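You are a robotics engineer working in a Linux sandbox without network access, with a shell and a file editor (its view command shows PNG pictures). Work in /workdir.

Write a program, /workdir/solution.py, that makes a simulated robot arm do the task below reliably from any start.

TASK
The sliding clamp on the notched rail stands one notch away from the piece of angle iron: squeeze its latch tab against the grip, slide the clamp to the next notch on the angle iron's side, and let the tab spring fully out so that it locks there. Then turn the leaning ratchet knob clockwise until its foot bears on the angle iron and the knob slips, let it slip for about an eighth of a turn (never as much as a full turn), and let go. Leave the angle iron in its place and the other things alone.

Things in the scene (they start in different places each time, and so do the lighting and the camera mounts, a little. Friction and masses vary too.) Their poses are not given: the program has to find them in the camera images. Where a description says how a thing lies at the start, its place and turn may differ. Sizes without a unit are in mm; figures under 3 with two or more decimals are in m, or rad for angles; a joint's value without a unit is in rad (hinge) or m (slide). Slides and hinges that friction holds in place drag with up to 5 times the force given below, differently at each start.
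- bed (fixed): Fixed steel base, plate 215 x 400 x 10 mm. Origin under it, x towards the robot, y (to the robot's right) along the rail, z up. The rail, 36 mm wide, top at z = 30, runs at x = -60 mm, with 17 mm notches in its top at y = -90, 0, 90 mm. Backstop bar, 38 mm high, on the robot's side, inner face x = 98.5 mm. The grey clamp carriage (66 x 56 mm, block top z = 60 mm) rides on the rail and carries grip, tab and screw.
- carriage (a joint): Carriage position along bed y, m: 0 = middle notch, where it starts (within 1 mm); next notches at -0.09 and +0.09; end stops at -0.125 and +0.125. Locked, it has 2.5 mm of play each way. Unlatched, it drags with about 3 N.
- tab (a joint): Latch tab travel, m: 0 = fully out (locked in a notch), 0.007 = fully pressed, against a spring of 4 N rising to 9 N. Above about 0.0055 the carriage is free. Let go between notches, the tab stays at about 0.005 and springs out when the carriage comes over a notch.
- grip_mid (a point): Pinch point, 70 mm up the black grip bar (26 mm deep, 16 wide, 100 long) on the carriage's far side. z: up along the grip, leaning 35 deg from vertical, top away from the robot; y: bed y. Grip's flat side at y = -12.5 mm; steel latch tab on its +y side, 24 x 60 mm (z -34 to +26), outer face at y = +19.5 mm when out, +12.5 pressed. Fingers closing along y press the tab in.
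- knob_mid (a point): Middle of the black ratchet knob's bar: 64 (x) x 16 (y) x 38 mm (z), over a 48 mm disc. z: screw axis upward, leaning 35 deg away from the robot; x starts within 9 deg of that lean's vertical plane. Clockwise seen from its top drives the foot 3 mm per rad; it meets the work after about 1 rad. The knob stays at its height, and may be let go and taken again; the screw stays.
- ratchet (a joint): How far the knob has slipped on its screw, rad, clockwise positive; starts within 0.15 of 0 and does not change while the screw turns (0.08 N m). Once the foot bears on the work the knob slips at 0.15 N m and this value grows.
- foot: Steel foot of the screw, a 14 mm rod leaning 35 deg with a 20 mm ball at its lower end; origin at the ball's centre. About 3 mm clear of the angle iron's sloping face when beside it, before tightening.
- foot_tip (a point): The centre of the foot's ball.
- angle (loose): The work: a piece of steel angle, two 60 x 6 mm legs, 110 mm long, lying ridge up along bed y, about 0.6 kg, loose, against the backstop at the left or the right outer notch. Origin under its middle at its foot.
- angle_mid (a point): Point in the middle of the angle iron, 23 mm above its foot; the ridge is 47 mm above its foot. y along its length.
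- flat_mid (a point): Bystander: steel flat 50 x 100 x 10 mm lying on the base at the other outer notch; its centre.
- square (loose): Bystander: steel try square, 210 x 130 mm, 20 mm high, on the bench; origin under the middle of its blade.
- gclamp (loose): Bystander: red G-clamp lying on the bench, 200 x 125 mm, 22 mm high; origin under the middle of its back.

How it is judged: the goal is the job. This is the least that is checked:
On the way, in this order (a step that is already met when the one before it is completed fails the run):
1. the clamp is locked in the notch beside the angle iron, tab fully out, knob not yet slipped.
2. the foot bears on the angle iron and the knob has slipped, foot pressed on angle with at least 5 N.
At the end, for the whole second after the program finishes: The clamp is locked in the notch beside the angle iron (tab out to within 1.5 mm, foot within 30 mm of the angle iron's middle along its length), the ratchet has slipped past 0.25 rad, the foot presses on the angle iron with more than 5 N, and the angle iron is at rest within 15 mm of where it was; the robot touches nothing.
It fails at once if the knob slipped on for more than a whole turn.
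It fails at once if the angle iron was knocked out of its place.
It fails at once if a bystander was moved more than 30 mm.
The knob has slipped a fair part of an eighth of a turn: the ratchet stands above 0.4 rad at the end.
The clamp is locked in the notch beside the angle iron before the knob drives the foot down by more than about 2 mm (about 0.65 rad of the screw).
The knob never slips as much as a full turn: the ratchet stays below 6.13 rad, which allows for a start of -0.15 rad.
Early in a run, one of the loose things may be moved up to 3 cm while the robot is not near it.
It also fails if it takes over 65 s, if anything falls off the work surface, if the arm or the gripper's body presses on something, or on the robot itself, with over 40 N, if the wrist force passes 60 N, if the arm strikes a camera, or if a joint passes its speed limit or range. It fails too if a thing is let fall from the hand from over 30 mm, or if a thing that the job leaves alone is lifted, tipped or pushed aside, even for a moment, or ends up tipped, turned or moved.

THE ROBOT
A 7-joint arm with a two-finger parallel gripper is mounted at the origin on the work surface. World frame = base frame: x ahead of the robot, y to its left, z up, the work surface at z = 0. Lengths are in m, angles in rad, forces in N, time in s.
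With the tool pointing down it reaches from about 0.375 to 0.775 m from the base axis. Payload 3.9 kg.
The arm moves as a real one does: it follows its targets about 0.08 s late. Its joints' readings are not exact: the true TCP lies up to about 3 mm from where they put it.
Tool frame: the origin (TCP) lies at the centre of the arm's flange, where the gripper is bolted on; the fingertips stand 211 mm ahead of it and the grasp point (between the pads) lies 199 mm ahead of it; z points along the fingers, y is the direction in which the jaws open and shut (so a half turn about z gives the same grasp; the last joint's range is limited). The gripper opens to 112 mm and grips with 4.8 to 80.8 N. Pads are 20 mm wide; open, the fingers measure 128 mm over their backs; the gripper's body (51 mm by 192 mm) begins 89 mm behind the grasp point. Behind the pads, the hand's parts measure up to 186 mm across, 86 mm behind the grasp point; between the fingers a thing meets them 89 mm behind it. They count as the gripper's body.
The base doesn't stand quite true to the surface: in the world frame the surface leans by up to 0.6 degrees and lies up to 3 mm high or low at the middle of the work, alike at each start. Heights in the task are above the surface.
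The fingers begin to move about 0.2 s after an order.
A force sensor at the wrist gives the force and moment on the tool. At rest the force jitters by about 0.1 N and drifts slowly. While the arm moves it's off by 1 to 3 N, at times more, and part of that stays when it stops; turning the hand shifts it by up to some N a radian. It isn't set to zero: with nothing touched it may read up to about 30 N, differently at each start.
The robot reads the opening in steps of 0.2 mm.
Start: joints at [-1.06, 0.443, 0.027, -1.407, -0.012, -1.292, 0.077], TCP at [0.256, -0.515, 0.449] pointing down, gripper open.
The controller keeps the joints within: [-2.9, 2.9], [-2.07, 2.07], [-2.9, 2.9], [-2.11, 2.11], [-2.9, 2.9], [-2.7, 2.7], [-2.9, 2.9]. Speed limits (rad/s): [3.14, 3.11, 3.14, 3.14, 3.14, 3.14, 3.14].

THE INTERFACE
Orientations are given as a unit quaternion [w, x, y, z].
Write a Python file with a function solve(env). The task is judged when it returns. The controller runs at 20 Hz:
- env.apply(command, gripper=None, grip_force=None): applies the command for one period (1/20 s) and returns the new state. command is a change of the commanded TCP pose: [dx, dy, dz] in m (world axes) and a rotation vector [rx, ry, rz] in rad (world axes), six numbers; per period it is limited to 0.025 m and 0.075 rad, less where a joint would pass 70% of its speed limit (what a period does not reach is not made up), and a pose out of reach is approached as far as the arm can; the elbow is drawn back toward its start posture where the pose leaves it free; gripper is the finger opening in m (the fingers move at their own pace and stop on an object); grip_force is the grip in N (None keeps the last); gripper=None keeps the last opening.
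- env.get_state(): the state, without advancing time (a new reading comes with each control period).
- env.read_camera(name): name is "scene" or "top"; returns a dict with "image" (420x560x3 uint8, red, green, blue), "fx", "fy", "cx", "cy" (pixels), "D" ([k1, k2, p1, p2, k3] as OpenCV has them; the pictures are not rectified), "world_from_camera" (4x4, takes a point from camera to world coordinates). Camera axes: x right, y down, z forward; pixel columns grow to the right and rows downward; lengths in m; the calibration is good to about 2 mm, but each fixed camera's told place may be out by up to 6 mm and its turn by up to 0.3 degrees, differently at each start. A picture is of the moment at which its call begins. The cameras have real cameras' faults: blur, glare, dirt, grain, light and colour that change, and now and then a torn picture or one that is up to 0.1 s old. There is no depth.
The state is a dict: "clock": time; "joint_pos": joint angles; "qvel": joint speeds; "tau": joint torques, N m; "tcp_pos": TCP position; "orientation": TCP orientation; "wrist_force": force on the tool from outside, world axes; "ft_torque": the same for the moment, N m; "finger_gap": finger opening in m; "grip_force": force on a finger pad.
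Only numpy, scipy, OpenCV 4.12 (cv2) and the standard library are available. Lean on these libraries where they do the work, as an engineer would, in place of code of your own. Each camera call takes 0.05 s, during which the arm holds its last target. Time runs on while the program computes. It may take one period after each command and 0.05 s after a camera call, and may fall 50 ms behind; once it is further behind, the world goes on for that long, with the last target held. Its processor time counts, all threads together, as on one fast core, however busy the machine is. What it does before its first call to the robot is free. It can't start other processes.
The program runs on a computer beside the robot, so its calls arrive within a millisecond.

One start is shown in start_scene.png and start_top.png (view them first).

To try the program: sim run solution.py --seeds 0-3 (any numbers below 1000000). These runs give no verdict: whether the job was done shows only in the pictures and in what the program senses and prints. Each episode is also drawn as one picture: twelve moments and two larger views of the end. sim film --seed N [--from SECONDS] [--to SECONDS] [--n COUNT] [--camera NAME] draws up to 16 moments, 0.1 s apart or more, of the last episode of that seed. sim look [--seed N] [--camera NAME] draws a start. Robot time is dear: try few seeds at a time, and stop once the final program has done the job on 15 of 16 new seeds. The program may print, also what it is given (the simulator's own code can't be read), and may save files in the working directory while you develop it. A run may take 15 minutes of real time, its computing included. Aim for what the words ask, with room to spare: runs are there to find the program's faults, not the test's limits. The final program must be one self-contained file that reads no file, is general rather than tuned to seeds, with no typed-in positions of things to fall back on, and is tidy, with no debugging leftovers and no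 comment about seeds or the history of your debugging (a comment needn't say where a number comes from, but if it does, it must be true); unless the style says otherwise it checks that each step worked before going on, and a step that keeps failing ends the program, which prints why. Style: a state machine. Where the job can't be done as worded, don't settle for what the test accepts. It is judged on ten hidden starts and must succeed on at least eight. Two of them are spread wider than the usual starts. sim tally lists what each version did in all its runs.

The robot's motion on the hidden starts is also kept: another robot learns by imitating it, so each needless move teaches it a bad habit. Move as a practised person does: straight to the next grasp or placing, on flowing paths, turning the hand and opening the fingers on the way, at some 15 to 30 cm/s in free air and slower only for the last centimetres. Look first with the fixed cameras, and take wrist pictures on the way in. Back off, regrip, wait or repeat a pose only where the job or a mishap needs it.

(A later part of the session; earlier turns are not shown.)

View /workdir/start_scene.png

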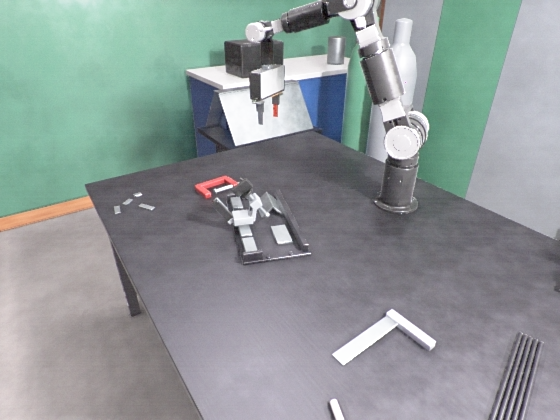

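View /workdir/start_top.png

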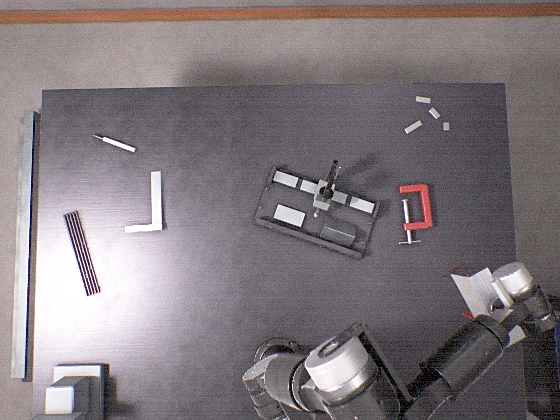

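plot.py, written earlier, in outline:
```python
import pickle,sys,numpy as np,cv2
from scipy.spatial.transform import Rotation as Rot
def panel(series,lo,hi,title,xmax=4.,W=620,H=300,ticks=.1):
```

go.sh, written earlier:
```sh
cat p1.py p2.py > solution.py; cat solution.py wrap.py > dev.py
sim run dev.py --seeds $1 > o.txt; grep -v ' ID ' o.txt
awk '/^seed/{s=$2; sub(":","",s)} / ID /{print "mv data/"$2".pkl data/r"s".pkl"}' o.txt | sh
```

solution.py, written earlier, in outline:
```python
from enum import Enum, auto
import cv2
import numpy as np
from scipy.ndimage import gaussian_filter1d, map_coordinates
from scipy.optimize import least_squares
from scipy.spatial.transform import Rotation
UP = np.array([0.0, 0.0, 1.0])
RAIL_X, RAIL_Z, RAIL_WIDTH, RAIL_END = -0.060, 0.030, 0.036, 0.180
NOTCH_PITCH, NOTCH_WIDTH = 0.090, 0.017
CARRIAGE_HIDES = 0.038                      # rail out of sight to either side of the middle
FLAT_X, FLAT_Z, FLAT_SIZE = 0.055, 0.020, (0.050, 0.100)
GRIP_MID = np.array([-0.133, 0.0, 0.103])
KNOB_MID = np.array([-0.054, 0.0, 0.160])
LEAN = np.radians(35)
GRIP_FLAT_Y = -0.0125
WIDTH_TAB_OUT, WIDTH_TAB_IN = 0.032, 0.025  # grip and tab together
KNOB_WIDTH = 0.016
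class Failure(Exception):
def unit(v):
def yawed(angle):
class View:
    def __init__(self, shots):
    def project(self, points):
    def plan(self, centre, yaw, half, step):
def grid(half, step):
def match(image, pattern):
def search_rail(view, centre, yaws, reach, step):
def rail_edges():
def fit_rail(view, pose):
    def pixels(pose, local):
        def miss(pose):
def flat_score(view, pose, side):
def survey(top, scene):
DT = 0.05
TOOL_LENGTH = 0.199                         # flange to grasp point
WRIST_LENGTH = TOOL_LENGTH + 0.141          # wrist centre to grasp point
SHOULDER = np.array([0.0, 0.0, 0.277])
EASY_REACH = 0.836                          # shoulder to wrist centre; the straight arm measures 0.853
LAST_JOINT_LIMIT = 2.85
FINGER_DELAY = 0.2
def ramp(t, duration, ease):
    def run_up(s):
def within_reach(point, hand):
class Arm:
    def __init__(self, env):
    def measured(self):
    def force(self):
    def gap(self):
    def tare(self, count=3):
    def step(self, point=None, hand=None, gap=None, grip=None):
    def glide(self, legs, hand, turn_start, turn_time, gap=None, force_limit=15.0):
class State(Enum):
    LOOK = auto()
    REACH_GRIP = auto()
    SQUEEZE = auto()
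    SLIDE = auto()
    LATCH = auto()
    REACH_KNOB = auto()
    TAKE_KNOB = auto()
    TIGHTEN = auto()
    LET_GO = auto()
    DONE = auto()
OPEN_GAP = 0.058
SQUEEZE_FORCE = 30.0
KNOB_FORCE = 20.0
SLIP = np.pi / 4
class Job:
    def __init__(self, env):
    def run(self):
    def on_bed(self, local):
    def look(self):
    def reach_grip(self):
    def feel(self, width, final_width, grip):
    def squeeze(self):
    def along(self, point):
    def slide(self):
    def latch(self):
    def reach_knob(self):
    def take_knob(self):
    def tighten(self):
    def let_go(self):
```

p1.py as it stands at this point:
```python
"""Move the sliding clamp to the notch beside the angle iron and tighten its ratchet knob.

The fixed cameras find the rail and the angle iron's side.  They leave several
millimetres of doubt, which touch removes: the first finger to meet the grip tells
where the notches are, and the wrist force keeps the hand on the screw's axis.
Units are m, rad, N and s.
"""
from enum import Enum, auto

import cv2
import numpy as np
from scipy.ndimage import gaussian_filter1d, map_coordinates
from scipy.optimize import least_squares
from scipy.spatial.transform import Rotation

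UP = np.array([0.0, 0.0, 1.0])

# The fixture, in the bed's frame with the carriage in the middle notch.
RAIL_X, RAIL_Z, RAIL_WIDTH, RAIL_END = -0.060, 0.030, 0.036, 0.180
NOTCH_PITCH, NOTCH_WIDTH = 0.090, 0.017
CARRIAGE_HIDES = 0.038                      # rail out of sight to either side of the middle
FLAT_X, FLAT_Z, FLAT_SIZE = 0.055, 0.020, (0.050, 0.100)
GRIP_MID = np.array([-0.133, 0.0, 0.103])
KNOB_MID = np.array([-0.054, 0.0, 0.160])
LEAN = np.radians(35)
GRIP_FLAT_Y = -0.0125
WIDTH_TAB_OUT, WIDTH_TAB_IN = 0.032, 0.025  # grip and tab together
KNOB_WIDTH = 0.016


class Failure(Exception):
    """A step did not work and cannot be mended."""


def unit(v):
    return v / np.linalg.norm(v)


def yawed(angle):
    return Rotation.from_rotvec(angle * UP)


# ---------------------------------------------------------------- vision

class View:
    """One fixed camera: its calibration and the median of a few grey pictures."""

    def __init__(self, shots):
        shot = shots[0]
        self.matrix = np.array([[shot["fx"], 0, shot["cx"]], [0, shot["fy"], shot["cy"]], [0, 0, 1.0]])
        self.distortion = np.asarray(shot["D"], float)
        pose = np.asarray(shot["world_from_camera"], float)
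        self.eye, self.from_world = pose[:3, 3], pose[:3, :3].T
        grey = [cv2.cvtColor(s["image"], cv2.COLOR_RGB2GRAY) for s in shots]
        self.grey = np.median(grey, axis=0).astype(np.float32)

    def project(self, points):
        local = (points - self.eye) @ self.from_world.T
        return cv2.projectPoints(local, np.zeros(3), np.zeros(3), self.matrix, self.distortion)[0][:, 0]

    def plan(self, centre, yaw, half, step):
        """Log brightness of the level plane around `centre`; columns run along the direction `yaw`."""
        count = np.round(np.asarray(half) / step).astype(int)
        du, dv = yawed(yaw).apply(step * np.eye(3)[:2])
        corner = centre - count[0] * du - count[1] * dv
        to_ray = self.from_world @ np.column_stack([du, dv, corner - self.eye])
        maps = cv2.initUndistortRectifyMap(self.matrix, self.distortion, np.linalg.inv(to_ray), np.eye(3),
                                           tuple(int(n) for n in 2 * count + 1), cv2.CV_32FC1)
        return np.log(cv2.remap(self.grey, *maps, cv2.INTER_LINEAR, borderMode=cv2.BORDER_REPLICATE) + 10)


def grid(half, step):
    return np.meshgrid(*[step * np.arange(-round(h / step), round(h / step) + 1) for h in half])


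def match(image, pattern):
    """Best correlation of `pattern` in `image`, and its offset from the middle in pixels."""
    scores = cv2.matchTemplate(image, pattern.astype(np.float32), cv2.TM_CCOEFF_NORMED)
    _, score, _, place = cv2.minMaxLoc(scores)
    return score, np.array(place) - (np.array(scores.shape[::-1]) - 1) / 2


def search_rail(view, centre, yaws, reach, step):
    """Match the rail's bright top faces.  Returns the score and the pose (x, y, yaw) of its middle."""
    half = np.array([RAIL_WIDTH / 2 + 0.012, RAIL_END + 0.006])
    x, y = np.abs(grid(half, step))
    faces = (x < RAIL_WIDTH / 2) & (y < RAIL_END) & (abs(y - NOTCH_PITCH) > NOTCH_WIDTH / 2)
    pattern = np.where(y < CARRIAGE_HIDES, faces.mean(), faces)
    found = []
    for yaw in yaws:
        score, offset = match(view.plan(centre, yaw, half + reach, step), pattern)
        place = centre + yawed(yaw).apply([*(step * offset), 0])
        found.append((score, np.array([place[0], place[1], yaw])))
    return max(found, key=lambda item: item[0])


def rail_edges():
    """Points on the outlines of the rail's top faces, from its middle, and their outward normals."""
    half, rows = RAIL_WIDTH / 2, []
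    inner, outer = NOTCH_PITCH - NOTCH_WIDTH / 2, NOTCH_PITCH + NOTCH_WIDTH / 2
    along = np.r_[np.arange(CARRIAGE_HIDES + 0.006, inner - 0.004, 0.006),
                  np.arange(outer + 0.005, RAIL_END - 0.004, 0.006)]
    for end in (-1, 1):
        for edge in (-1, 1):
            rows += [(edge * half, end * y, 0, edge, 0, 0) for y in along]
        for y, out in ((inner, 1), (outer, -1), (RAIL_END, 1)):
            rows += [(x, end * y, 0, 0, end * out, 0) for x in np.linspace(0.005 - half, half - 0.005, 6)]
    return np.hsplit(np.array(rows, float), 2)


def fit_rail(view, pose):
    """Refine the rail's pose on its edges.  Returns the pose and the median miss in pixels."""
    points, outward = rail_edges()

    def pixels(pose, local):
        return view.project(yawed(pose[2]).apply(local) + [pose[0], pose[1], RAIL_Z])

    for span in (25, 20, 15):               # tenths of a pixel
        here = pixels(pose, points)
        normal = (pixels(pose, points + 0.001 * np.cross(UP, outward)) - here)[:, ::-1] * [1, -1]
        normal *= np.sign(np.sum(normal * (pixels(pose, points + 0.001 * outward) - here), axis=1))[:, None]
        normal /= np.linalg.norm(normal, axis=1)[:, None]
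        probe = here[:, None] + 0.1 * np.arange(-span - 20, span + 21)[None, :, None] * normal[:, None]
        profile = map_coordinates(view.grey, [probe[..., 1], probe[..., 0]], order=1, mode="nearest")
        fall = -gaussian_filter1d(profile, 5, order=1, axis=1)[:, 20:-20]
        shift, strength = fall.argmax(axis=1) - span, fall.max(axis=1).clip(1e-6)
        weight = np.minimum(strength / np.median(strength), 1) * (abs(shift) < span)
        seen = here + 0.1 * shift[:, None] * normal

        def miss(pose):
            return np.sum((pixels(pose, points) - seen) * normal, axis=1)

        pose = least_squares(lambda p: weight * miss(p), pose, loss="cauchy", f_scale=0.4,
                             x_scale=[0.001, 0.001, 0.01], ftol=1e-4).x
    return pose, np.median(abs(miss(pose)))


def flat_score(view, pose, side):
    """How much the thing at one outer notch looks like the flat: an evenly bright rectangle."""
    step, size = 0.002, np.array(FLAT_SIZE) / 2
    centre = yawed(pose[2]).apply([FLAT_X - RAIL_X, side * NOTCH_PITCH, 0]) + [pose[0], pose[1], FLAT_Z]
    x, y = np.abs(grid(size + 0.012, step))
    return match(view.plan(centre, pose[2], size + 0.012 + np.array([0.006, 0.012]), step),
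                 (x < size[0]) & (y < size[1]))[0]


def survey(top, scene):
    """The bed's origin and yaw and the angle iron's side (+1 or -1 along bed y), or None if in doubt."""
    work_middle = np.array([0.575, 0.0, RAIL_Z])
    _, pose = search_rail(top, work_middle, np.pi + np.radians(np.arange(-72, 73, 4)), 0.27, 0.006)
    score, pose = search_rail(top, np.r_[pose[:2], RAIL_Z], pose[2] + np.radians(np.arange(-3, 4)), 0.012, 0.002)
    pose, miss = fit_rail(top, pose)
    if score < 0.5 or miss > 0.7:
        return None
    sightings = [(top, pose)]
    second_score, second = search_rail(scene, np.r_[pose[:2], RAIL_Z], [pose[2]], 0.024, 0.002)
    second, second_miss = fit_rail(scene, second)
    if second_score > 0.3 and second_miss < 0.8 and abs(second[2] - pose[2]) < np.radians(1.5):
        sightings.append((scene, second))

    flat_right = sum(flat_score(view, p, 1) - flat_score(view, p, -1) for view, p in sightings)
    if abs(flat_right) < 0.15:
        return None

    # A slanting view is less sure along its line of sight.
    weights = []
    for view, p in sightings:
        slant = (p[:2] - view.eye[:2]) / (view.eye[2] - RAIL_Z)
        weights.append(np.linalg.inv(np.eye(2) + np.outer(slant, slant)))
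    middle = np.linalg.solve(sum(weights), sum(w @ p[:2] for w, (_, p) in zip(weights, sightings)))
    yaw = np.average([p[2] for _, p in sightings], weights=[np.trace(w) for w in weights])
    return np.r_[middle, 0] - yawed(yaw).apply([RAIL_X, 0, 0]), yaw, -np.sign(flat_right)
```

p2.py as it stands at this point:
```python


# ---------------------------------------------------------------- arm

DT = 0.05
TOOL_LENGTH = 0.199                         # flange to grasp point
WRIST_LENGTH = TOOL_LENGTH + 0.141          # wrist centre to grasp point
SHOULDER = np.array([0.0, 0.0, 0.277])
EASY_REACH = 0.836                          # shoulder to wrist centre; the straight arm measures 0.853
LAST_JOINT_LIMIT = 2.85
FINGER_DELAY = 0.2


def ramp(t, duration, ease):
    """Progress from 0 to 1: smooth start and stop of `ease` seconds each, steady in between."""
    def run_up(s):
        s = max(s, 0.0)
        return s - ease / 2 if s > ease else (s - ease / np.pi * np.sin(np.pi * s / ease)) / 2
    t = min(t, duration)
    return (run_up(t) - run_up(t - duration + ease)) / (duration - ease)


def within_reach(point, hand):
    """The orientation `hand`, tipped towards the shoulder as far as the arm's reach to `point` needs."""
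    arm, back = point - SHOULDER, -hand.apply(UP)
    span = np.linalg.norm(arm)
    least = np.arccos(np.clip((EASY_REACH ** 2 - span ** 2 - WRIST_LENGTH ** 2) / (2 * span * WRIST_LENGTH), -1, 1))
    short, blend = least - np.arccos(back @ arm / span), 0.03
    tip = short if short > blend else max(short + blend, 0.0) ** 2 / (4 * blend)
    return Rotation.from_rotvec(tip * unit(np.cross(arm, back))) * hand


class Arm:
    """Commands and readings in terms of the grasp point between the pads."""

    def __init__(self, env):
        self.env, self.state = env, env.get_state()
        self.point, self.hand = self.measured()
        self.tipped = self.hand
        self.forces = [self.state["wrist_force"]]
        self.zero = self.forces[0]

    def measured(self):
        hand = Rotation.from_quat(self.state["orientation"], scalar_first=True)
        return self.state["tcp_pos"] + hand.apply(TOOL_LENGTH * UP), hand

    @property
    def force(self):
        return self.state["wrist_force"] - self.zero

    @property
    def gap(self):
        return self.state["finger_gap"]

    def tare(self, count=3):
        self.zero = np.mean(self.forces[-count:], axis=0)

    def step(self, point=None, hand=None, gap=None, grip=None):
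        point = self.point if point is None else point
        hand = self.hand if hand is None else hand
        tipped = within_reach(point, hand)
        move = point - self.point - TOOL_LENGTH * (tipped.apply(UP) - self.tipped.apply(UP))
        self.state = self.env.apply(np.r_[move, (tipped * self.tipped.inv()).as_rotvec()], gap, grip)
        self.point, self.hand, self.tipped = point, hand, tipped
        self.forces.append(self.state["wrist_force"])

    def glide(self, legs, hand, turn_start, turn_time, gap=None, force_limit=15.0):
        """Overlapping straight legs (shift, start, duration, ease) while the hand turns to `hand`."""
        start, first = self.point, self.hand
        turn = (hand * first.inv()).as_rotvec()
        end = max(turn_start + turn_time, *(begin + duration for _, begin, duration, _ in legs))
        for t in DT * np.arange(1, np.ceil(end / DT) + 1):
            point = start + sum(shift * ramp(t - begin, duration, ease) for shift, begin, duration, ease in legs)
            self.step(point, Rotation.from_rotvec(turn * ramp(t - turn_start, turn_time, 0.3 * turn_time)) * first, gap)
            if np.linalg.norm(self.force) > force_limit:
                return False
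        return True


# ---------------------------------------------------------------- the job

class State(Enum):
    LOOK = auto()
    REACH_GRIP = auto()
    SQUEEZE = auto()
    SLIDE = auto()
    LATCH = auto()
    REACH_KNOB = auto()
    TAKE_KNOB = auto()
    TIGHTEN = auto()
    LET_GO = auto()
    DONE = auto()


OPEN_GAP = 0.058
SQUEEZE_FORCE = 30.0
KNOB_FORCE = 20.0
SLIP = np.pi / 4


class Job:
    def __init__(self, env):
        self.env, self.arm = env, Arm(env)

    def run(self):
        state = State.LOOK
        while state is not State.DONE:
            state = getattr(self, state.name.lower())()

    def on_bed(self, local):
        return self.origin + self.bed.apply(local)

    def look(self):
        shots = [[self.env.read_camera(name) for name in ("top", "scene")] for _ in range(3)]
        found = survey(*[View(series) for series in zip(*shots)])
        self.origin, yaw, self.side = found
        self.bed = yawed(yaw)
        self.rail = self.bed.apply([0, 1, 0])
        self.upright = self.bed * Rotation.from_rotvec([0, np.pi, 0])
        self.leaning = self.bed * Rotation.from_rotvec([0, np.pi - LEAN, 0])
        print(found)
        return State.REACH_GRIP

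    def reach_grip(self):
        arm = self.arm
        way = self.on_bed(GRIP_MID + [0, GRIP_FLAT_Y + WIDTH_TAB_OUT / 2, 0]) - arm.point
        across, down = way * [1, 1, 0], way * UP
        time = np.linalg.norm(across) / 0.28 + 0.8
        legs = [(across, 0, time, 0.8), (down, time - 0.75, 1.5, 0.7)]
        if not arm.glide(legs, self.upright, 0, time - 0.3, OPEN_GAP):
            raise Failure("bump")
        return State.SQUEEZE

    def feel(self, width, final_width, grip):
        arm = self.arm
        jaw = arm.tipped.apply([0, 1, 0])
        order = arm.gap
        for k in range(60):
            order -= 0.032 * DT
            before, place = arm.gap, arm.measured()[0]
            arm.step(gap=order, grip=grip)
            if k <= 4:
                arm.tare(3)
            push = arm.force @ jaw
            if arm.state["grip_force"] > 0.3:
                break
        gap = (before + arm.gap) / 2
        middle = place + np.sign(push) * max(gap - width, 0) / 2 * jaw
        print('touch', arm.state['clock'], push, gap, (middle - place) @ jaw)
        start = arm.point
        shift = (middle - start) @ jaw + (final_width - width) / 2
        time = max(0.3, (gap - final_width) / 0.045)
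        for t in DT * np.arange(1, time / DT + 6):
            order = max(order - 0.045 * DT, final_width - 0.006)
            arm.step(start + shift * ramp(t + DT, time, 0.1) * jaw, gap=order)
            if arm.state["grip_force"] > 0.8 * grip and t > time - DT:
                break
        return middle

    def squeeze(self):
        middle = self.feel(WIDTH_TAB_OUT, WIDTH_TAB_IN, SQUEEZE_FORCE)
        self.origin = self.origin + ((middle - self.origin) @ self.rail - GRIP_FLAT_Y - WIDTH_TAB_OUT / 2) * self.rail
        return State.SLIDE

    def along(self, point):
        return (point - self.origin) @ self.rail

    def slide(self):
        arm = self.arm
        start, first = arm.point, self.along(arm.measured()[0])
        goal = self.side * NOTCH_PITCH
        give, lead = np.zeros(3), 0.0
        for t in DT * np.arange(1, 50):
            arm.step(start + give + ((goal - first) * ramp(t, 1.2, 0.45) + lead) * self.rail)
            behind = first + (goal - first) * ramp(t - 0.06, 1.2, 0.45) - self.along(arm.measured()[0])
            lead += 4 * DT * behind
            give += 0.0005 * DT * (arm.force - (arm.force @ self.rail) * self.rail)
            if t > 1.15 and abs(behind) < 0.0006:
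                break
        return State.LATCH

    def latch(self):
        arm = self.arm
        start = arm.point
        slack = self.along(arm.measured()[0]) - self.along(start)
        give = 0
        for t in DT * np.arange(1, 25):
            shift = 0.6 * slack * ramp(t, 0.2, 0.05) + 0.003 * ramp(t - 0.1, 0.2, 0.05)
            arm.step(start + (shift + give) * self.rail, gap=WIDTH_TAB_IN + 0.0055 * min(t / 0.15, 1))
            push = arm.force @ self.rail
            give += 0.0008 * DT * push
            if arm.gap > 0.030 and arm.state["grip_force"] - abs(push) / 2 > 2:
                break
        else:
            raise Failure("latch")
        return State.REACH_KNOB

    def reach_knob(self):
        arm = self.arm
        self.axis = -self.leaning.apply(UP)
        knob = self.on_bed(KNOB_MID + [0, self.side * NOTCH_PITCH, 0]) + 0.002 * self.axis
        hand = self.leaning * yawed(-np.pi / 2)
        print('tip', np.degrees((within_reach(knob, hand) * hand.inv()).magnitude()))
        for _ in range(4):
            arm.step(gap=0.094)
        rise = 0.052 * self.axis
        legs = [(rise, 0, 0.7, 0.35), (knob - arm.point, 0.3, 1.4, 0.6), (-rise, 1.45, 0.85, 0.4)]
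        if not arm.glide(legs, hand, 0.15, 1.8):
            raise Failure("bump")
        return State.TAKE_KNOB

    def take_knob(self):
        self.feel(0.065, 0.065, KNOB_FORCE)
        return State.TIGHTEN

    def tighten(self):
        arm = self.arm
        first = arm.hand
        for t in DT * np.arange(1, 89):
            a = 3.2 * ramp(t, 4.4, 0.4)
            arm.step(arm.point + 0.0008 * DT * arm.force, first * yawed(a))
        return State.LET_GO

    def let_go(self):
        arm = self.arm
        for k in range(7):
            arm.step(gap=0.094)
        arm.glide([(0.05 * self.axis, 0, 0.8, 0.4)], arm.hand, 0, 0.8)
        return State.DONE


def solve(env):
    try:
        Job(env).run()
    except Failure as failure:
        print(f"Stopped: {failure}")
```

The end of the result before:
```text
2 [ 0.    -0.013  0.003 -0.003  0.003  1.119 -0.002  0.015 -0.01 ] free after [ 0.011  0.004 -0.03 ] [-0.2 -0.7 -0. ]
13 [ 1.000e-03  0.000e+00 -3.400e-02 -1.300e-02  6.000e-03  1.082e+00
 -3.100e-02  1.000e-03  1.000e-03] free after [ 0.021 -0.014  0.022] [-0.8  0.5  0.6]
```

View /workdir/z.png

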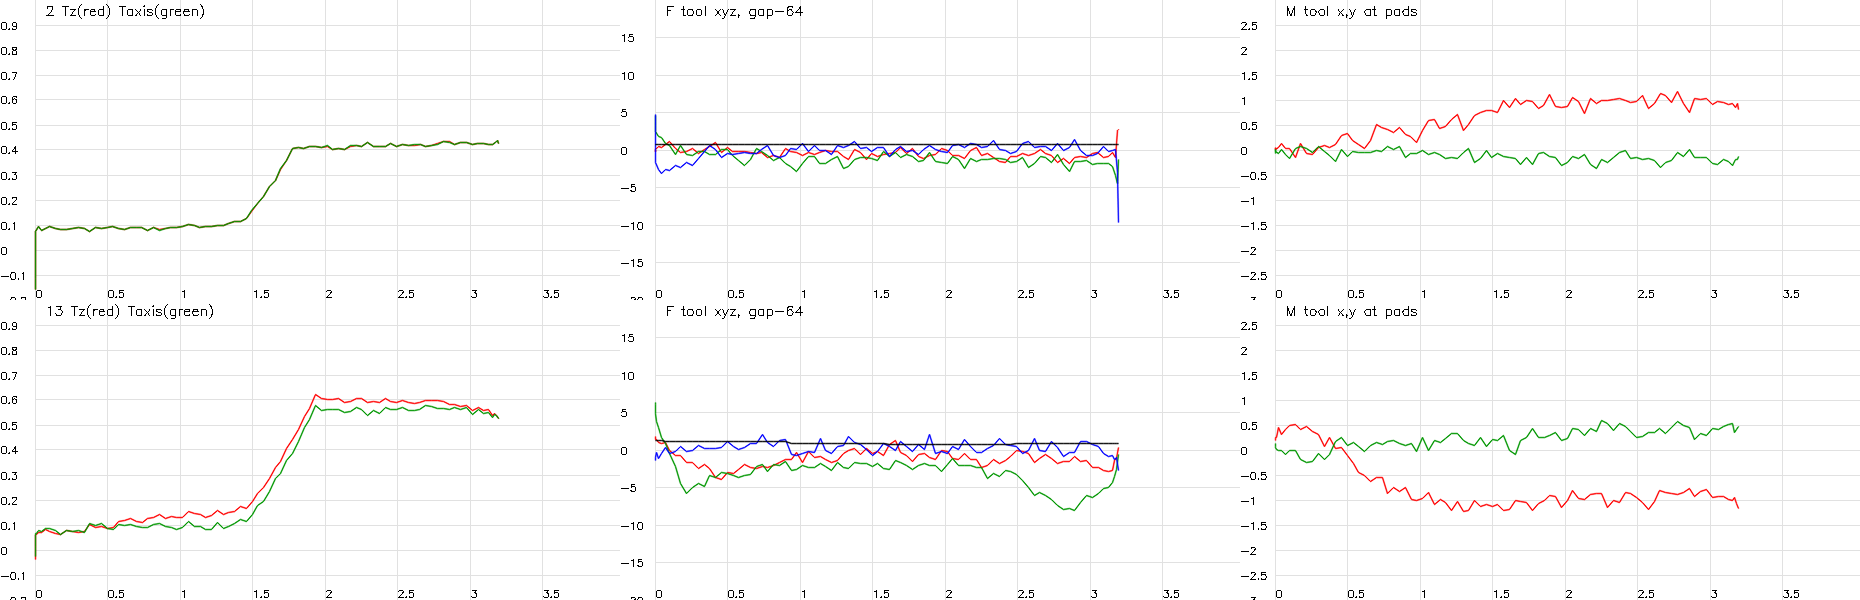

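```bash
cd /workdir; python3 - <<'E'
s=open('p1.py').read()
s=s.replace("KNOB_WIDTH = 0.016\n","KNOB_LENGTH = 0.064\n")
s=s.replace("""    work_middle = np.array([0.575, 0.0, RAIL_Z])
    _, pose = search_rail(top, work_middle,""","""    mid_reach = np.array([0.575, 0.0, RAIL_Z])
    _, pose = search_rail(top, mid_reach,""")
s=s.replace("""where the notches are, and the wrist force keeps the hand on the screw's axis.
""","""where the notches are, and the first to meet the knob tells where the screw is.
The knob is held by its ends, which leaves the last joint room for the whole turn in
one stroke, and the wrist moment tells when it begins to slip.
""")
open('p1.py','w').write(s)
E
cat > p2.py <<'E'


# ---------------------------------------------------------------- arm

DT = 0.05
TOOL_LENGTH = 0.199                         # flange to grasp point
WRIST_LENGTH = TOOL_LENGTH + 0.141          # wrist centre to grasp point
SHOULDER = np.array([0.0, 0.0, 0.277])
EASY_REACH = 0.836                          # shoulder to wrist centre; the straight arm measures 0.853
LAST_JOINT_LIMIT = 2.85
FULL_GAP = 0.112
FINGER_DELAY = 0.2
FEEL_SPEED = 0.04                           # rate of closing while the fingers feel for a thing
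TOUCH = 0.3                                 # pad force that counts as a touch
BUMP = 15.0                                 # wrist force that stops a move in free air
STRAIN = 35.0                               # wrist force that stops a move with a thing in hand


def ramp(t, duration, ease):
    """Progress from 0 to 1: smooth start and stop of `ease` seconds each, steady in between."""
    def run_up(s):
        s = max(s, 0.0)
        return s - ease / 2 if s > ease else (s - ease / np.pi * np.sin(np.pi * s / ease)) / 2
    t = min(t, duration)
    return (run_up(t) - run_up(t - duration + ease)) / (duration - ease)


def ticks(duration):
    return DT * np.arange(1, np.ceil(duration / DT - 1e-6) + 1)


def within_reach(point, hand):
    """The orientation `hand`, tipped towards the shoulder as far as the arm's reach to `point` needs."""
    arm, back = point - SHOULDER, -hand.apply(UP)
    span = np.linalg.norm(arm)
    least = np.arccos(np.clip((EASY_REACH ** 2 - span ** 2 - WRIST_LENGTH ** 2) / (2 * span * WRIST_LENGTH), -1, 1))
    short, blend = least - np.arccos(back @ arm / span), 0.03
    tip = short if short > blend else max(short + blend, 0.0) ** 2 / (4 * blend)
    return Rotation.from_rotvec(tip * unit(np.cross(arm, back))) * hand


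def orientation(state):
    return Rotation.from_quat(state["orientation"], scalar_first=True)


class MomentZero:
    """What the wrist's moment reads with nothing touched, fitted to readings taken in free air.

    In the hand's axes it is a constant, plus the moments of the hand's weight and of the
    force reading's own zero, each on a lever fixed in the hand.
    """

    NOISE = np.array([0.04, 0.04, 0.008])
    SPREAD = np.array([0.01, 0.01, 0.01, 0.007, 0.007, 1.0, 0.02, 0.02, 0.02])

    def __init__(self, states):
        self.force = np.mean([s["wrist_force"] for s in states], axis=0)
        hands = Rotation.from_quat([s["orientation"] for s in states], scalar_first=True)
        moments = hands.inv().apply([s["ft_torque"] for s in states])
        rows = (self.terms(hands) / self.NOISE[:, None]).reshape(-1, 9)
        self.levers = np.linalg.lstsq(np.vstack([rows, np.diag(1 / self.SPREAD)]),
                                      np.r_[(moments / self.NOISE).ravel(), np.zeros(9)], rcond=None)[0]

    def terms(self, hands):
        loads = [hands.inv().apply(load).reshape(-1, 1, 3) for load in (-UP, self.force)]
        levers = [np.cross(np.eye(3), load).transpose(0, 2, 1) for load in loads]
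        return np.concatenate([np.broadcast_to(np.eye(3), levers[0].shape), *levers], axis=2)

    def __call__(self, hand):
        return hand.apply(self.terms(hand)[0] @ self.levers)


class Arm:
    """Commands and readings in terms of the grasp point between the pads."""

    def __init__(self, env):
        self.env, self.state = env, env.get_state()
        self.point, self.hand = self.place, orientation(self.state)
        self.tipped, self.order = self.hand, self.gap
        self.free_states = [self.state]

    @property
    def place(self):
        return self.state["tcp_pos"] + orientation(self.state).apply(TOOL_LENGTH * UP)

    @property
    def zero(self):
        return np.mean([s["wrist_force"] for s in self.free_states[-12:]], axis=0)

    @property
    def force(self):
        return self.state["wrist_force"] - self.zero

    @property
    def gap(self):
        return self.state["finger_gap"]

    @property
    def pad_force(self):
        return self.state["grip_force"]

    def step(self, point=None, hand=None, gap=None, grip=None):
        point = self.point if point is None else point
        hand = self.hand if hand is None else hand
        self.order = self.order if gap is None else gap
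        tipped = within_reach(point, hand)
        move = point - self.point - TOOL_LENGTH * (tipped.apply(UP) - self.tipped.apply(UP))
        self.state = self.env.apply(np.r_[move, (tipped * self.tipped.inv()).as_rotvec()], self.order, grip)
        self.point, self.hand, self.tipped = point, hand, tipped

    def note_if_free(self):
        if self.pad_force < TOUCH and np.linalg.norm(self.force) < 3:
            self.free_states.append(self.state)

    def glide(self, legs, gap, turn=None, then_close=False, limit=BUMP):
        """Follow overlapping straight legs (shift, start, duration, ease); False if something is hit.

        `turn` is (orientation, start, duration).  With `then_close` the fingers are ordered
        early enough to start closing as the hand arrives.
        """
        start, first = self.point, self.hand
        last, turn_start, turn_time = turn or (first, 0.0, DT)
        swing = (last * first.inv()).as_rotvec()
        end = max(begin + duration for _, begin, duration, _ in legs)
        for t in ticks(end):
            point = start + sum(shift * ramp(t - begin, duration, ease) for shift, begin, duration, ease in legs)
            hand = Rotation.from_rotvec(swing * ramp(t - turn_start, turn_time, 0.3 * turn_time)) * first
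            self.step(point, hand, gap - then_close * FEEL_SPEED * max(t - end + FINGER_DELAY, 0.0))
            if np.linalg.norm(self.force) > limit:
                return False
            self.note_if_free()
        return True

    def close_centred(self, width, final_width, grip):
        """Close on a thing `width` wide that yields to `final_width` on the hand's +y side.

        The first pad to touch tells where the thing is, and the hand moves over while the
        other closes in.  Returns the thing's middle, or None if nothing is felt.
        """
        jaw = self.tipped.apply([0, 1, 0])
        for _ in ticks(3.0):
            before, place = self.state, self.place
            self.step(gap=max(self.order - FEEL_SPEED * DT, 0.0), grip=grip)
            if self.pad_force > TOUCH:
                break
            if self.gap < final_width - 0.004:
                return None
            self.note_if_free()
        else:
            return None
        pushed = np.sign(np.cross(self.tipped.apply(UP), jaw) @ (self.state["ft_torque"] - before["ft_torque"]))
        gap = (before["finger_gap"] + self.gap) / 2
        middle = place + pushed * max(gap - width, 0.0) / 2 * jaw

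        start = self.point
        shift = (middle - start) @ jaw + (final_width - width) / 2
        time = max(0.2, (gap - final_width) / FEEL_SPEED - DT)
        for t in ticks(time + 0.6):
            self.step(start + shift * ramp(t + DT, time, 0.1) * jaw,
                      gap=max(self.order - FEEL_SPEED * DT, final_width - 0.006))
            if self.pad_force > 0.8 * grip and t > time - DT:
                break
        return middle

    def open(self, gap):
        """Open until the pads are free; False if they do not come free."""
        for _ in ticks(1.5):
            self.step(gap=gap)
            if self.pad_force < TOUCH or self.gap > gap - 0.003:
                return True
        return False


# ---------------------------------------------------------------- the job

SQUEEZE_FORCE = 30.0
KNOB_FORCE = 25.0
CLEARANCE = 0.014                           # between each open finger and the thing it passes
HOP = 0.052                                 # rise that lifts the fingertips over grip and knob
NOTCH_SEARCH = (0.0, 0.0035, -0.0035, 0.007, -0.007)
TURN_SPEED, TURN_ACCELERATION = 1.0, 3.0
SLIP = np.pi / 4
TRIES = 3


def slip_onset(angles, torques):
    """The angle at which the knob began to slip, or None if the torque has not risen yet.

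    The torque is level while the screw runs down, climbs while the foot bears and is level
    again once the knob slips.  That shape is fitted, with a little drift allowed.
    """
    angles, torques = np.array(angles), np.array(torques)
    if len(angles) < 8 or angles[-1] < 0.8:
        return None
    begin, width = (g.ravel() for g in np.meshgrid(np.arange(0.7, angles[-1], 0.04), np.arange(0.06, 1.0, 0.04)))
    shapes = np.clip((angles - begin[:, None]) / width[:, None], 0, 1)
    drift = np.column_stack([np.ones_like(angles), angles])
    rest = np.eye(len(angles)) - drift @ np.linalg.solve(drift.T @ drift + np.diag([0, 2.0]), drift.T)
    bare = shapes @ rest
    overlap = bare @ torques
    rise = overlap / np.sum(bare * shapes, axis=1)
    best = np.argmax(np.where(rise > 0.4 * width, rise * overlap, 0.0))
    return begin[best] + width[best] if rise[best] > max(0.04, 0.4 * width[best]) else None


class State(Enum):
    LOOK = auto()
    REACH_GRIP = auto()
    SQUEEZE = auto()
    SLIDE = auto()
    LATCH = auto()
    SQUEEZE_AGAIN = auto()
    REACH_KNOB = auto()
    TAKE_KNOB = auto()
    TIGHTEN = auto()
    LET_GO = auto()
    DONE = auto()


class Job:
    """The state machine: each state's method does its step, checks it and returns the next state."""

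    def __init__(self, env):
        self.env, self.arm = env, Arm(env)
        self.setbacks = Counter()
        self.origin = self.bed = self.side = None
        self.rail = self.screw = None       # directions: along the rail, up the screw

    def run(self):
        steps = {State.LOOK: self.look, State.REACH_GRIP: self.reach_grip, State.SQUEEZE: self.squeeze,
                 State.SLIDE: self.slide, State.LATCH: self.latch, State.SQUEEZE_AGAIN: self.squeeze_again,
                 State.REACH_KNOB: self.reach_knob, State.TAKE_KNOB: self.take_knob,
                 State.TIGHTEN: self.tighten, State.LET_GO: self.let_go}
        state = State.LOOK
        while state is not State.DONE:
            state = steps[state]()

    def setback(self, state, why, tries=TRIES):
        """Count a failed try of `state`, and give up when there have been too many."""
        self.setbacks[state] += 1
        if self.setbacks[state] >= tries:
            raise Failure(f"{why} ({tries} tries)")
        print(f"Trying again: {why}")

    def on_bed(self, local):
        return self.origin + self.bed.apply(local)

    def along_rail(self, point):
        return (point - self.origin) @ self.rail

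    def opening(self, state, width):
        """Gap for passing a thing `width` wide, greater after each failed try of `state`."""
        return min(width + 2 * CLEARANCE + 0.02 * self.setbacks[state], FULL_GAP)

    def look(self):
        shots = [[self.env.read_camera(name) for name in ("top", "scene")] for _ in range(3)]
        found = survey(*[View(series) for series in zip(*shots)])
        if found is None:
            self.setback(State.LOOK, "the cameras do not show the rail and the angle iron's side", tries=8)
            return State.LOOK
        self.origin, yaw, self.side = found
        self.bed = yawed(yaw)
        self.rail = self.bed.apply([0, 1, 0])
        self.screw = self.bed.apply([-np.sin(LEAN), 0, np.cos(LEAN)])
        return State.REACH_GRIP

    def reach_grip(self):
        """Cross above the knob and come down with a finger on either side of grip and tab."""
        arm = self.arm
        way = self.on_bed(GRIP_MID + [0, GRIP_FLAT_Y + WIDTH_TAB_OUT / 2, 0]) - arm.point
        across, down = way * [1, 1, 0], way * UP
        upright = self.bed * Rotation.from_rotvec([0, np.pi, 0])
        time = max(np.linalg.norm(across) / 0.28 + 0.8, (upright * arm.hand.inv()).magnitude() / 0.9 + 0.3)
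        legs = [(across, 0, time, 0.8), (down, time - 0.75, 1.5, 0.7)]
        gap = self.opening(State.REACH_GRIP, WIDTH_TAB_OUT)
        if arm.glide(legs, gap, (upright, 0, time - 0.3), then_close=True):
            return State.SQUEEZE
        arm.glide([(HOP * UP, 0, 0.6, 0.3)], gap, limit=np.inf)
        self.setback(State.REACH_GRIP, "the hand hit something on its way to the grip")
        return State.REACH_GRIP

    def tab_pressed(self):
        return abs(self.arm.gap - WIDTH_TAB_IN) < 0.0015 and self.arm.pad_force > SQUEEZE_FORCE / 2

    def squeeze(self):
        middle = self.arm.close_centred(WIDTH_TAB_OUT, WIDTH_TAB_IN, SQUEEZE_FORCE)
        if middle is None:
            raise Failure("the fingers found no grip where the cameras saw it")
        self.origin = self.origin + (self.along_rail(middle) - GRIP_FLAT_Y - WIDTH_TAB_OUT / 2) * self.rail
        if self.tab_pressed():
            return State.SLIDE
        self.setback(State.SQUEEZE, "the tab is not pressed in")
        return State.SQUEEZE_AGAIN

    def squeeze_again(self):
        arm = self.arm
        start = arm.point
        shift = min(WIDTH_TAB_IN - arm.gap, 0.0) / 2 * self.rail
        for t in ticks(1.0):
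            arm.step(start + shift * ramp(t, 0.3, 0.1), gap=WIDTH_TAB_IN - 0.006, grip=1.5 * SQUEEZE_FORCE)
            if t > 0.3 and self.tab_pressed():
                return State.SLIDE
        self.setback(State.SQUEEZE, "the tab is not pressed in")
        return State.SQUEEZE_AGAIN

    def slide(self):
        """Carry the clamp to the notch, yielding across the rail."""
        arm = self.arm
        goal = self.side * NOTCH_PITCH + NOTCH_SEARCH[self.setbacks[State.LATCH]]
        start = arm.point
        heading = np.sign(goal - self.along_rail(arm.place))
        way = goal - self.along_rail(start) + heading * 0.0015      # the arm trails under the drag
        time = 0.5 + abs(way) / 0.13
        give = np.zeros(3)
        for t in ticks(time + 1.0):
            arm.step(start + give + way * ramp(t, time, time / 2.5) * self.rail)
            force = arm.force
            if np.linalg.norm(force) > STRAIN:
                break
            give += 0.0005 * DT * (force - (force @ self.rail) * self.rail)
            if t > time - DT:
                short = heading * (goal - self.along_rail(arm.place))
                if short < 0.0008:
                    return State.LATCH
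                give += 0.25 * short * heading * self.rail
        arm.glide([(arm.place - arm.point, 0, 0.3, 0.1)], arm.order, limit=np.inf)
        self.setback(State.SLIDE, "the clamp does not slide to the notch")
        return State.SQUEEZE_AGAIN

    def latch(self):
        """Ease the fingers apart.  The tab is out if it follows them and still presses on both pads."""
        arm = self.arm
        start, give = arm.point, 0.0
        strain = self.along_rail(arm.place) - self.along_rail(start)
        travel = WIDTH_TAB_OUT - WIDTH_TAB_IN - 0.0012
        for t in ticks(1.0):
            shift = 0.6 * strain * ramp(t, 0.2, 0.05) + travel / 2 * ramp(t - 0.1, 0.2, 0.05)
            arm.step(start + (shift + give) * self.rail, gap=WIDTH_TAB_IN + travel * min(t / 0.15, 1))
            push = arm.force @ self.rail
            give += 0.0008 * DT * push
            if arm.gap > WIDTH_TAB_OUT - 0.002 and arm.pad_force - abs(push) / 2 > 2:
                return State.REACH_KNOB
        self.setback(State.LATCH, "the tab does not spring out at the notch", tries=len(NOTCH_SEARCH))
        return State.SQUEEZE_AGAIN

    def reach_knob(self):
        """Hop over to the knob, leaning the hand and turning it a quarter turn back on the way."""
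        arm = self.arm
        knob = self.on_bed(KNOB_MID + [0, self.side * NOTCH_PITCH, 0]) + 0.002 * self.screw
        hand = self.bed * Rotation.from_rotvec([0, np.pi - LEAN, 0]) * yawed(-np.pi / 2)
        rise = HOP * self.screw
        legs = [(rise, 0.1, 0.7, 0.35), (knob - arm.point, 0.4, 1.4, 0.6), (-rise, 1.55, 0.85, 0.4)]
        if arm.glide(legs, self.opening(State.REACH_KNOB, KNOB_LENGTH + 0.002), (hand, 0.25, 1.8), then_close=True):
            return State.TAKE_KNOB
        arm.glide([(0.01 * self.screw, 0, 0.3, 0.15)], arm.order, limit=np.inf)
        self.setback(State.REACH_KNOB, "the hand hit something on its way to the knob")
        return State.REACH_KNOB

    def knob_held(self):
        return -0.002 < self.arm.gap - KNOB_LENGTH < 0.007 and self.arm.pad_force > KNOB_FORCE / 2

    def take_knob(self):
        self.arm.close_centred(KNOB_LENGTH + 0.001, KNOB_LENGTH + 0.001, KNOB_FORCE)
        if self.knob_held():
            return State.TIGHTEN
        self.arm.open(FULL_GAP)
        self.setback(State.REACH_KNOB, "the knob is not between the pads")
        return State.REACH_KNOB

    def tighten(self):
        """Turn clockwise, yielding to side forces, until the knob has slipped an eighth of a turn."""
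        arm = self.arm
        moment_zero, first = MomentZero(arm.free_states), arm.hand
        room = LAST_JOINT_LIMIT - arm.state["joint_pos"][6]
        angles, torques = [], []
        turned = speed = 0.0
        onset = None
        while (left := (room if onset is None else min(onset + SLIP, room)) - turned) > 0.005:
            speed = min(speed + TURN_ACCELERATION * DT, TURN_SPEED, np.sqrt(1.5 * TURN_ACCELERATION * left))
            turned += min(speed * DT, left)
            arm.step(arm.point + 0.001 * DT * arm.force, first * yawed(turned))
            if np.linalg.norm(arm.force) > STRAIN:
                raise Failure("the knob pulls the hand aside too hard")
            if not self.knob_held():
                raise Failure("the knob slid out of the pads")
            hand = orientation(arm.state)
            moment = arm.state["ft_torque"] - moment_zero(hand) - np.cross(hand.apply(TOOL_LENGTH * UP), arm.force)
            angle = turned + (hand * arm.tipped.inv()).as_rotvec() @ -self.screw
            if angle > 0.15:
                angles.append(angle)
                torques.append(moment @ self.screw)
                onset = slip_onset(angles, torques)
        if onset is None or turned - onset < 0.75 * SLIP:
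            raise Failure("the wrist ran out of travel before the knob had slipped enough")
        print(f"The knob slipped {turned - onset:.2f} rad after {onset:.2f} rad of tightening.")
        return State.LET_GO

    def let_go(self):
        arm = self.arm
        gap = KNOB_LENGTH + 2 * CLEARANCE
        if arm.open(gap) and arm.glide([(HOP * self.screw, 0, 0.8, 0.4)], gap):
            return State.DONE
        self.setback(State.LET_GO, "the hand does not come free of the knob")
        return State.LET_GO


def solve(env):
    job = Job(env)
    try:
        job.run()
    except Failure as failure:
        job.arm.open(FULL_GAP)
        print(f"Stopped: {failure}")
E
sed -i 's/^from enum import Enum, auto/from collections import Counter\nfrom enum import Enum, auto/' p1.py
sed -i 's/(nm,\[.reach_grip.,.reach_knob.\])/(nm,["reach_grip","reach_knob"])/' plot.py
cat > summ.py <<'E'
from plot import *
import solution as S
np.set_printoptions(precision=1,suppress=True,linewidth=200)
for seed in sys.argv[1:]:
    d,L,R,T,F,g,nm,gf=get(seed);B=d['bed'];P=(np.array([s['tcp_pos'] for s in L])+R.apply([0,0,.199])-d['origin'])@B*1000
    last=lambda n:np.where(nm==n)[0][-1]; first=lambda n:np.where(nm==n)[0][0]; Fn=np.linalg.norm(F,axis=1); q=np.array([s['joint_pos'] for s in L])
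    ax=B@[np.sin(np.radians(35)),0,-np.cos(np.radians(35))]
    k=P[last('tighten')]-[-55.1,d['side']*90,161.6]; c,s_=np.cos(S.LEAN),np.sin(S.LEAN)
    print(seed,'side',d['side'],'dy %.1f'%(P[first('squeeze'),1]-3.5),'arrive %.1f'%(abs(P[last('slide'),1])-90),'knob off',np.array([k[0]*c+k[2]*s_,k[1],-k[0]*s_+k[2]*c]),'tip %.1f'%np.degrees(np.arccos(R[int(last('tighten'))].apply([0,0,1])@ax)),'q4 %.2f q7 %.2f..%.2f'%(q[:,3].max(),q[:,6].min(),q[:,6].max()),'| t,F',' '.join('%s %.1f/%.0f'%(n[:2]+n[-2:],(nm==n).sum()*.05,Fn[nm==n].max()) for n in dict.fromkeys(nm)),'late %.2f'%(L[-1]['clock']-L[0]['clock']-.05*(len(L)-1)))
E
sh go.sh 8-9;sh go.sh 11-12; python3 summ.py 8 9 11 12; python3 plot.py 8 9 11 12
```

View /workdir/z.png

```text
seed 8: ran (15.35 s)
  peaks (forces smoothed over 0.04 s; joint_speed as a share of its limit): {'wrist_N': 18.49, 'joint_speed': 0.4}
  printed:
    The knob slipped 0.78 rad after 1.56 rad of tightening.
seed 9: ran (15.6 s)
  peaks (forces smoothed over 0.04 s; joint_speed as a share of its limit): {'wrist_N': 14.3, 'joint_speed': 0.4}
  printed:
    The knob slipped 0.79 rad after 1.52 rad of tightening.
seed 8 drawn, picture: /workdir/pics/film_22_8.png
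seed 9 drawn, picture: /workdir/pics/film_22_9.png
2 run
seed 11: ran (15.3 s)
  peaks (forces smoothed over 0.04 s; joint_speed as a share of its limit): {'wrist_N': 18.01, 'joint_speed': 0.39}
  printed:
    The knob slipped 0.78 rad after 1.96 rad of tightening.
seed 12: ran (15.95 s)
  peaks (forces smoothed over 0.04 s; joint_speed as a share of its limit): {'wrist_N': 15.84, 'joint_speed': 0.39}
  printed:
    The knob slipped 0.79 rad after 1.88 rad of tightening.
seed 11 drawn, picture: /workdir/pics/film_24_11.png
seed 12 drawn, picture: /workdir/pics/film_24_12.png
2 run
8 side 1.0 dy 3.0 arrive -0.7 knob off [-0.9 -1.9 -1. ] tip 3.3 q4 -0.43 q7 -1.83..0.43 | t,F reip 4.0/3 sqze 1.0/7 slde 1.5/19 lach 0.4/11 reob 2.4/9 taob 0.8/8 tien 2.6/7 lego 1.1/3 late -0.00
9 side 1.0 dy -6.6 arrive -0.5 knob off [ 2.9 -3.   0.3] tip 1.7 q4 -0.43 q7 -1.98..0.26 | t,F reip 4.1/3 sqze 0.9/8 slde 1.5/14 lach 0.4/10 reob 2.4/10 taob 1.0/2 tien 2.6/5 lego 1.1/4 late -0.00
11 side 1.0 dy 1.9 arrive -0.5 knob off [-3.5 -2.1  2.9] tip 0.2 q4 -0.60 q7 -1.07..1.58 | t,F reip 3.5/3 sqze 1.0/7 slde 1.5/20 lach 0.4/10 reob 2.4/14 taob 0.8/7 tien 3.0/5 lego 1.1/21 late 0.00
12 side -1.0 dy -7.1 arrive -0.5 knob off [-0.3 -5.2 -0.3] tip 2.2 q4 -0.44 q7 -0.87..1.74 | t,F reip 4.0/4 sqze 0.9/9 slde 1.5/16 lach 0.7/13 reob 2.4/9 taob 0.9/11 tien 3.0/8 lego 1.1/7 late 0.00
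8 [-0.018  0.008 -0.013  0.021 -0.014  1.066 -0.012 -0.015 -0.009] free after [-0.016 -0.046  0.   ] [-0.2 -0.8  0.6]
9 [ 1.00e-03  9.00e-03  7.00e-03 -8.00e-03  3.00e-03  1.12e+00 -1.40e-02
 -1.30e-02 -6.00e-03] free after [-0.    -0.026 -0.007] [ 0.4  0.2 -0. ]
11 [ 0.006  0.012  0.006 -0.004  0.004  1.091  0.011 -0.004 -0.003] free after [ 0.004 -0.005 -0.017] [-0.5 -0.3  0.3]
12 [ 0.01   0.005 -0.002 -0.003  0.005  1.074  0.013 -0.035 -0.044] free after [ 0.043  0.01  -0.01 ] [-0.2 -0.   0.4]
```

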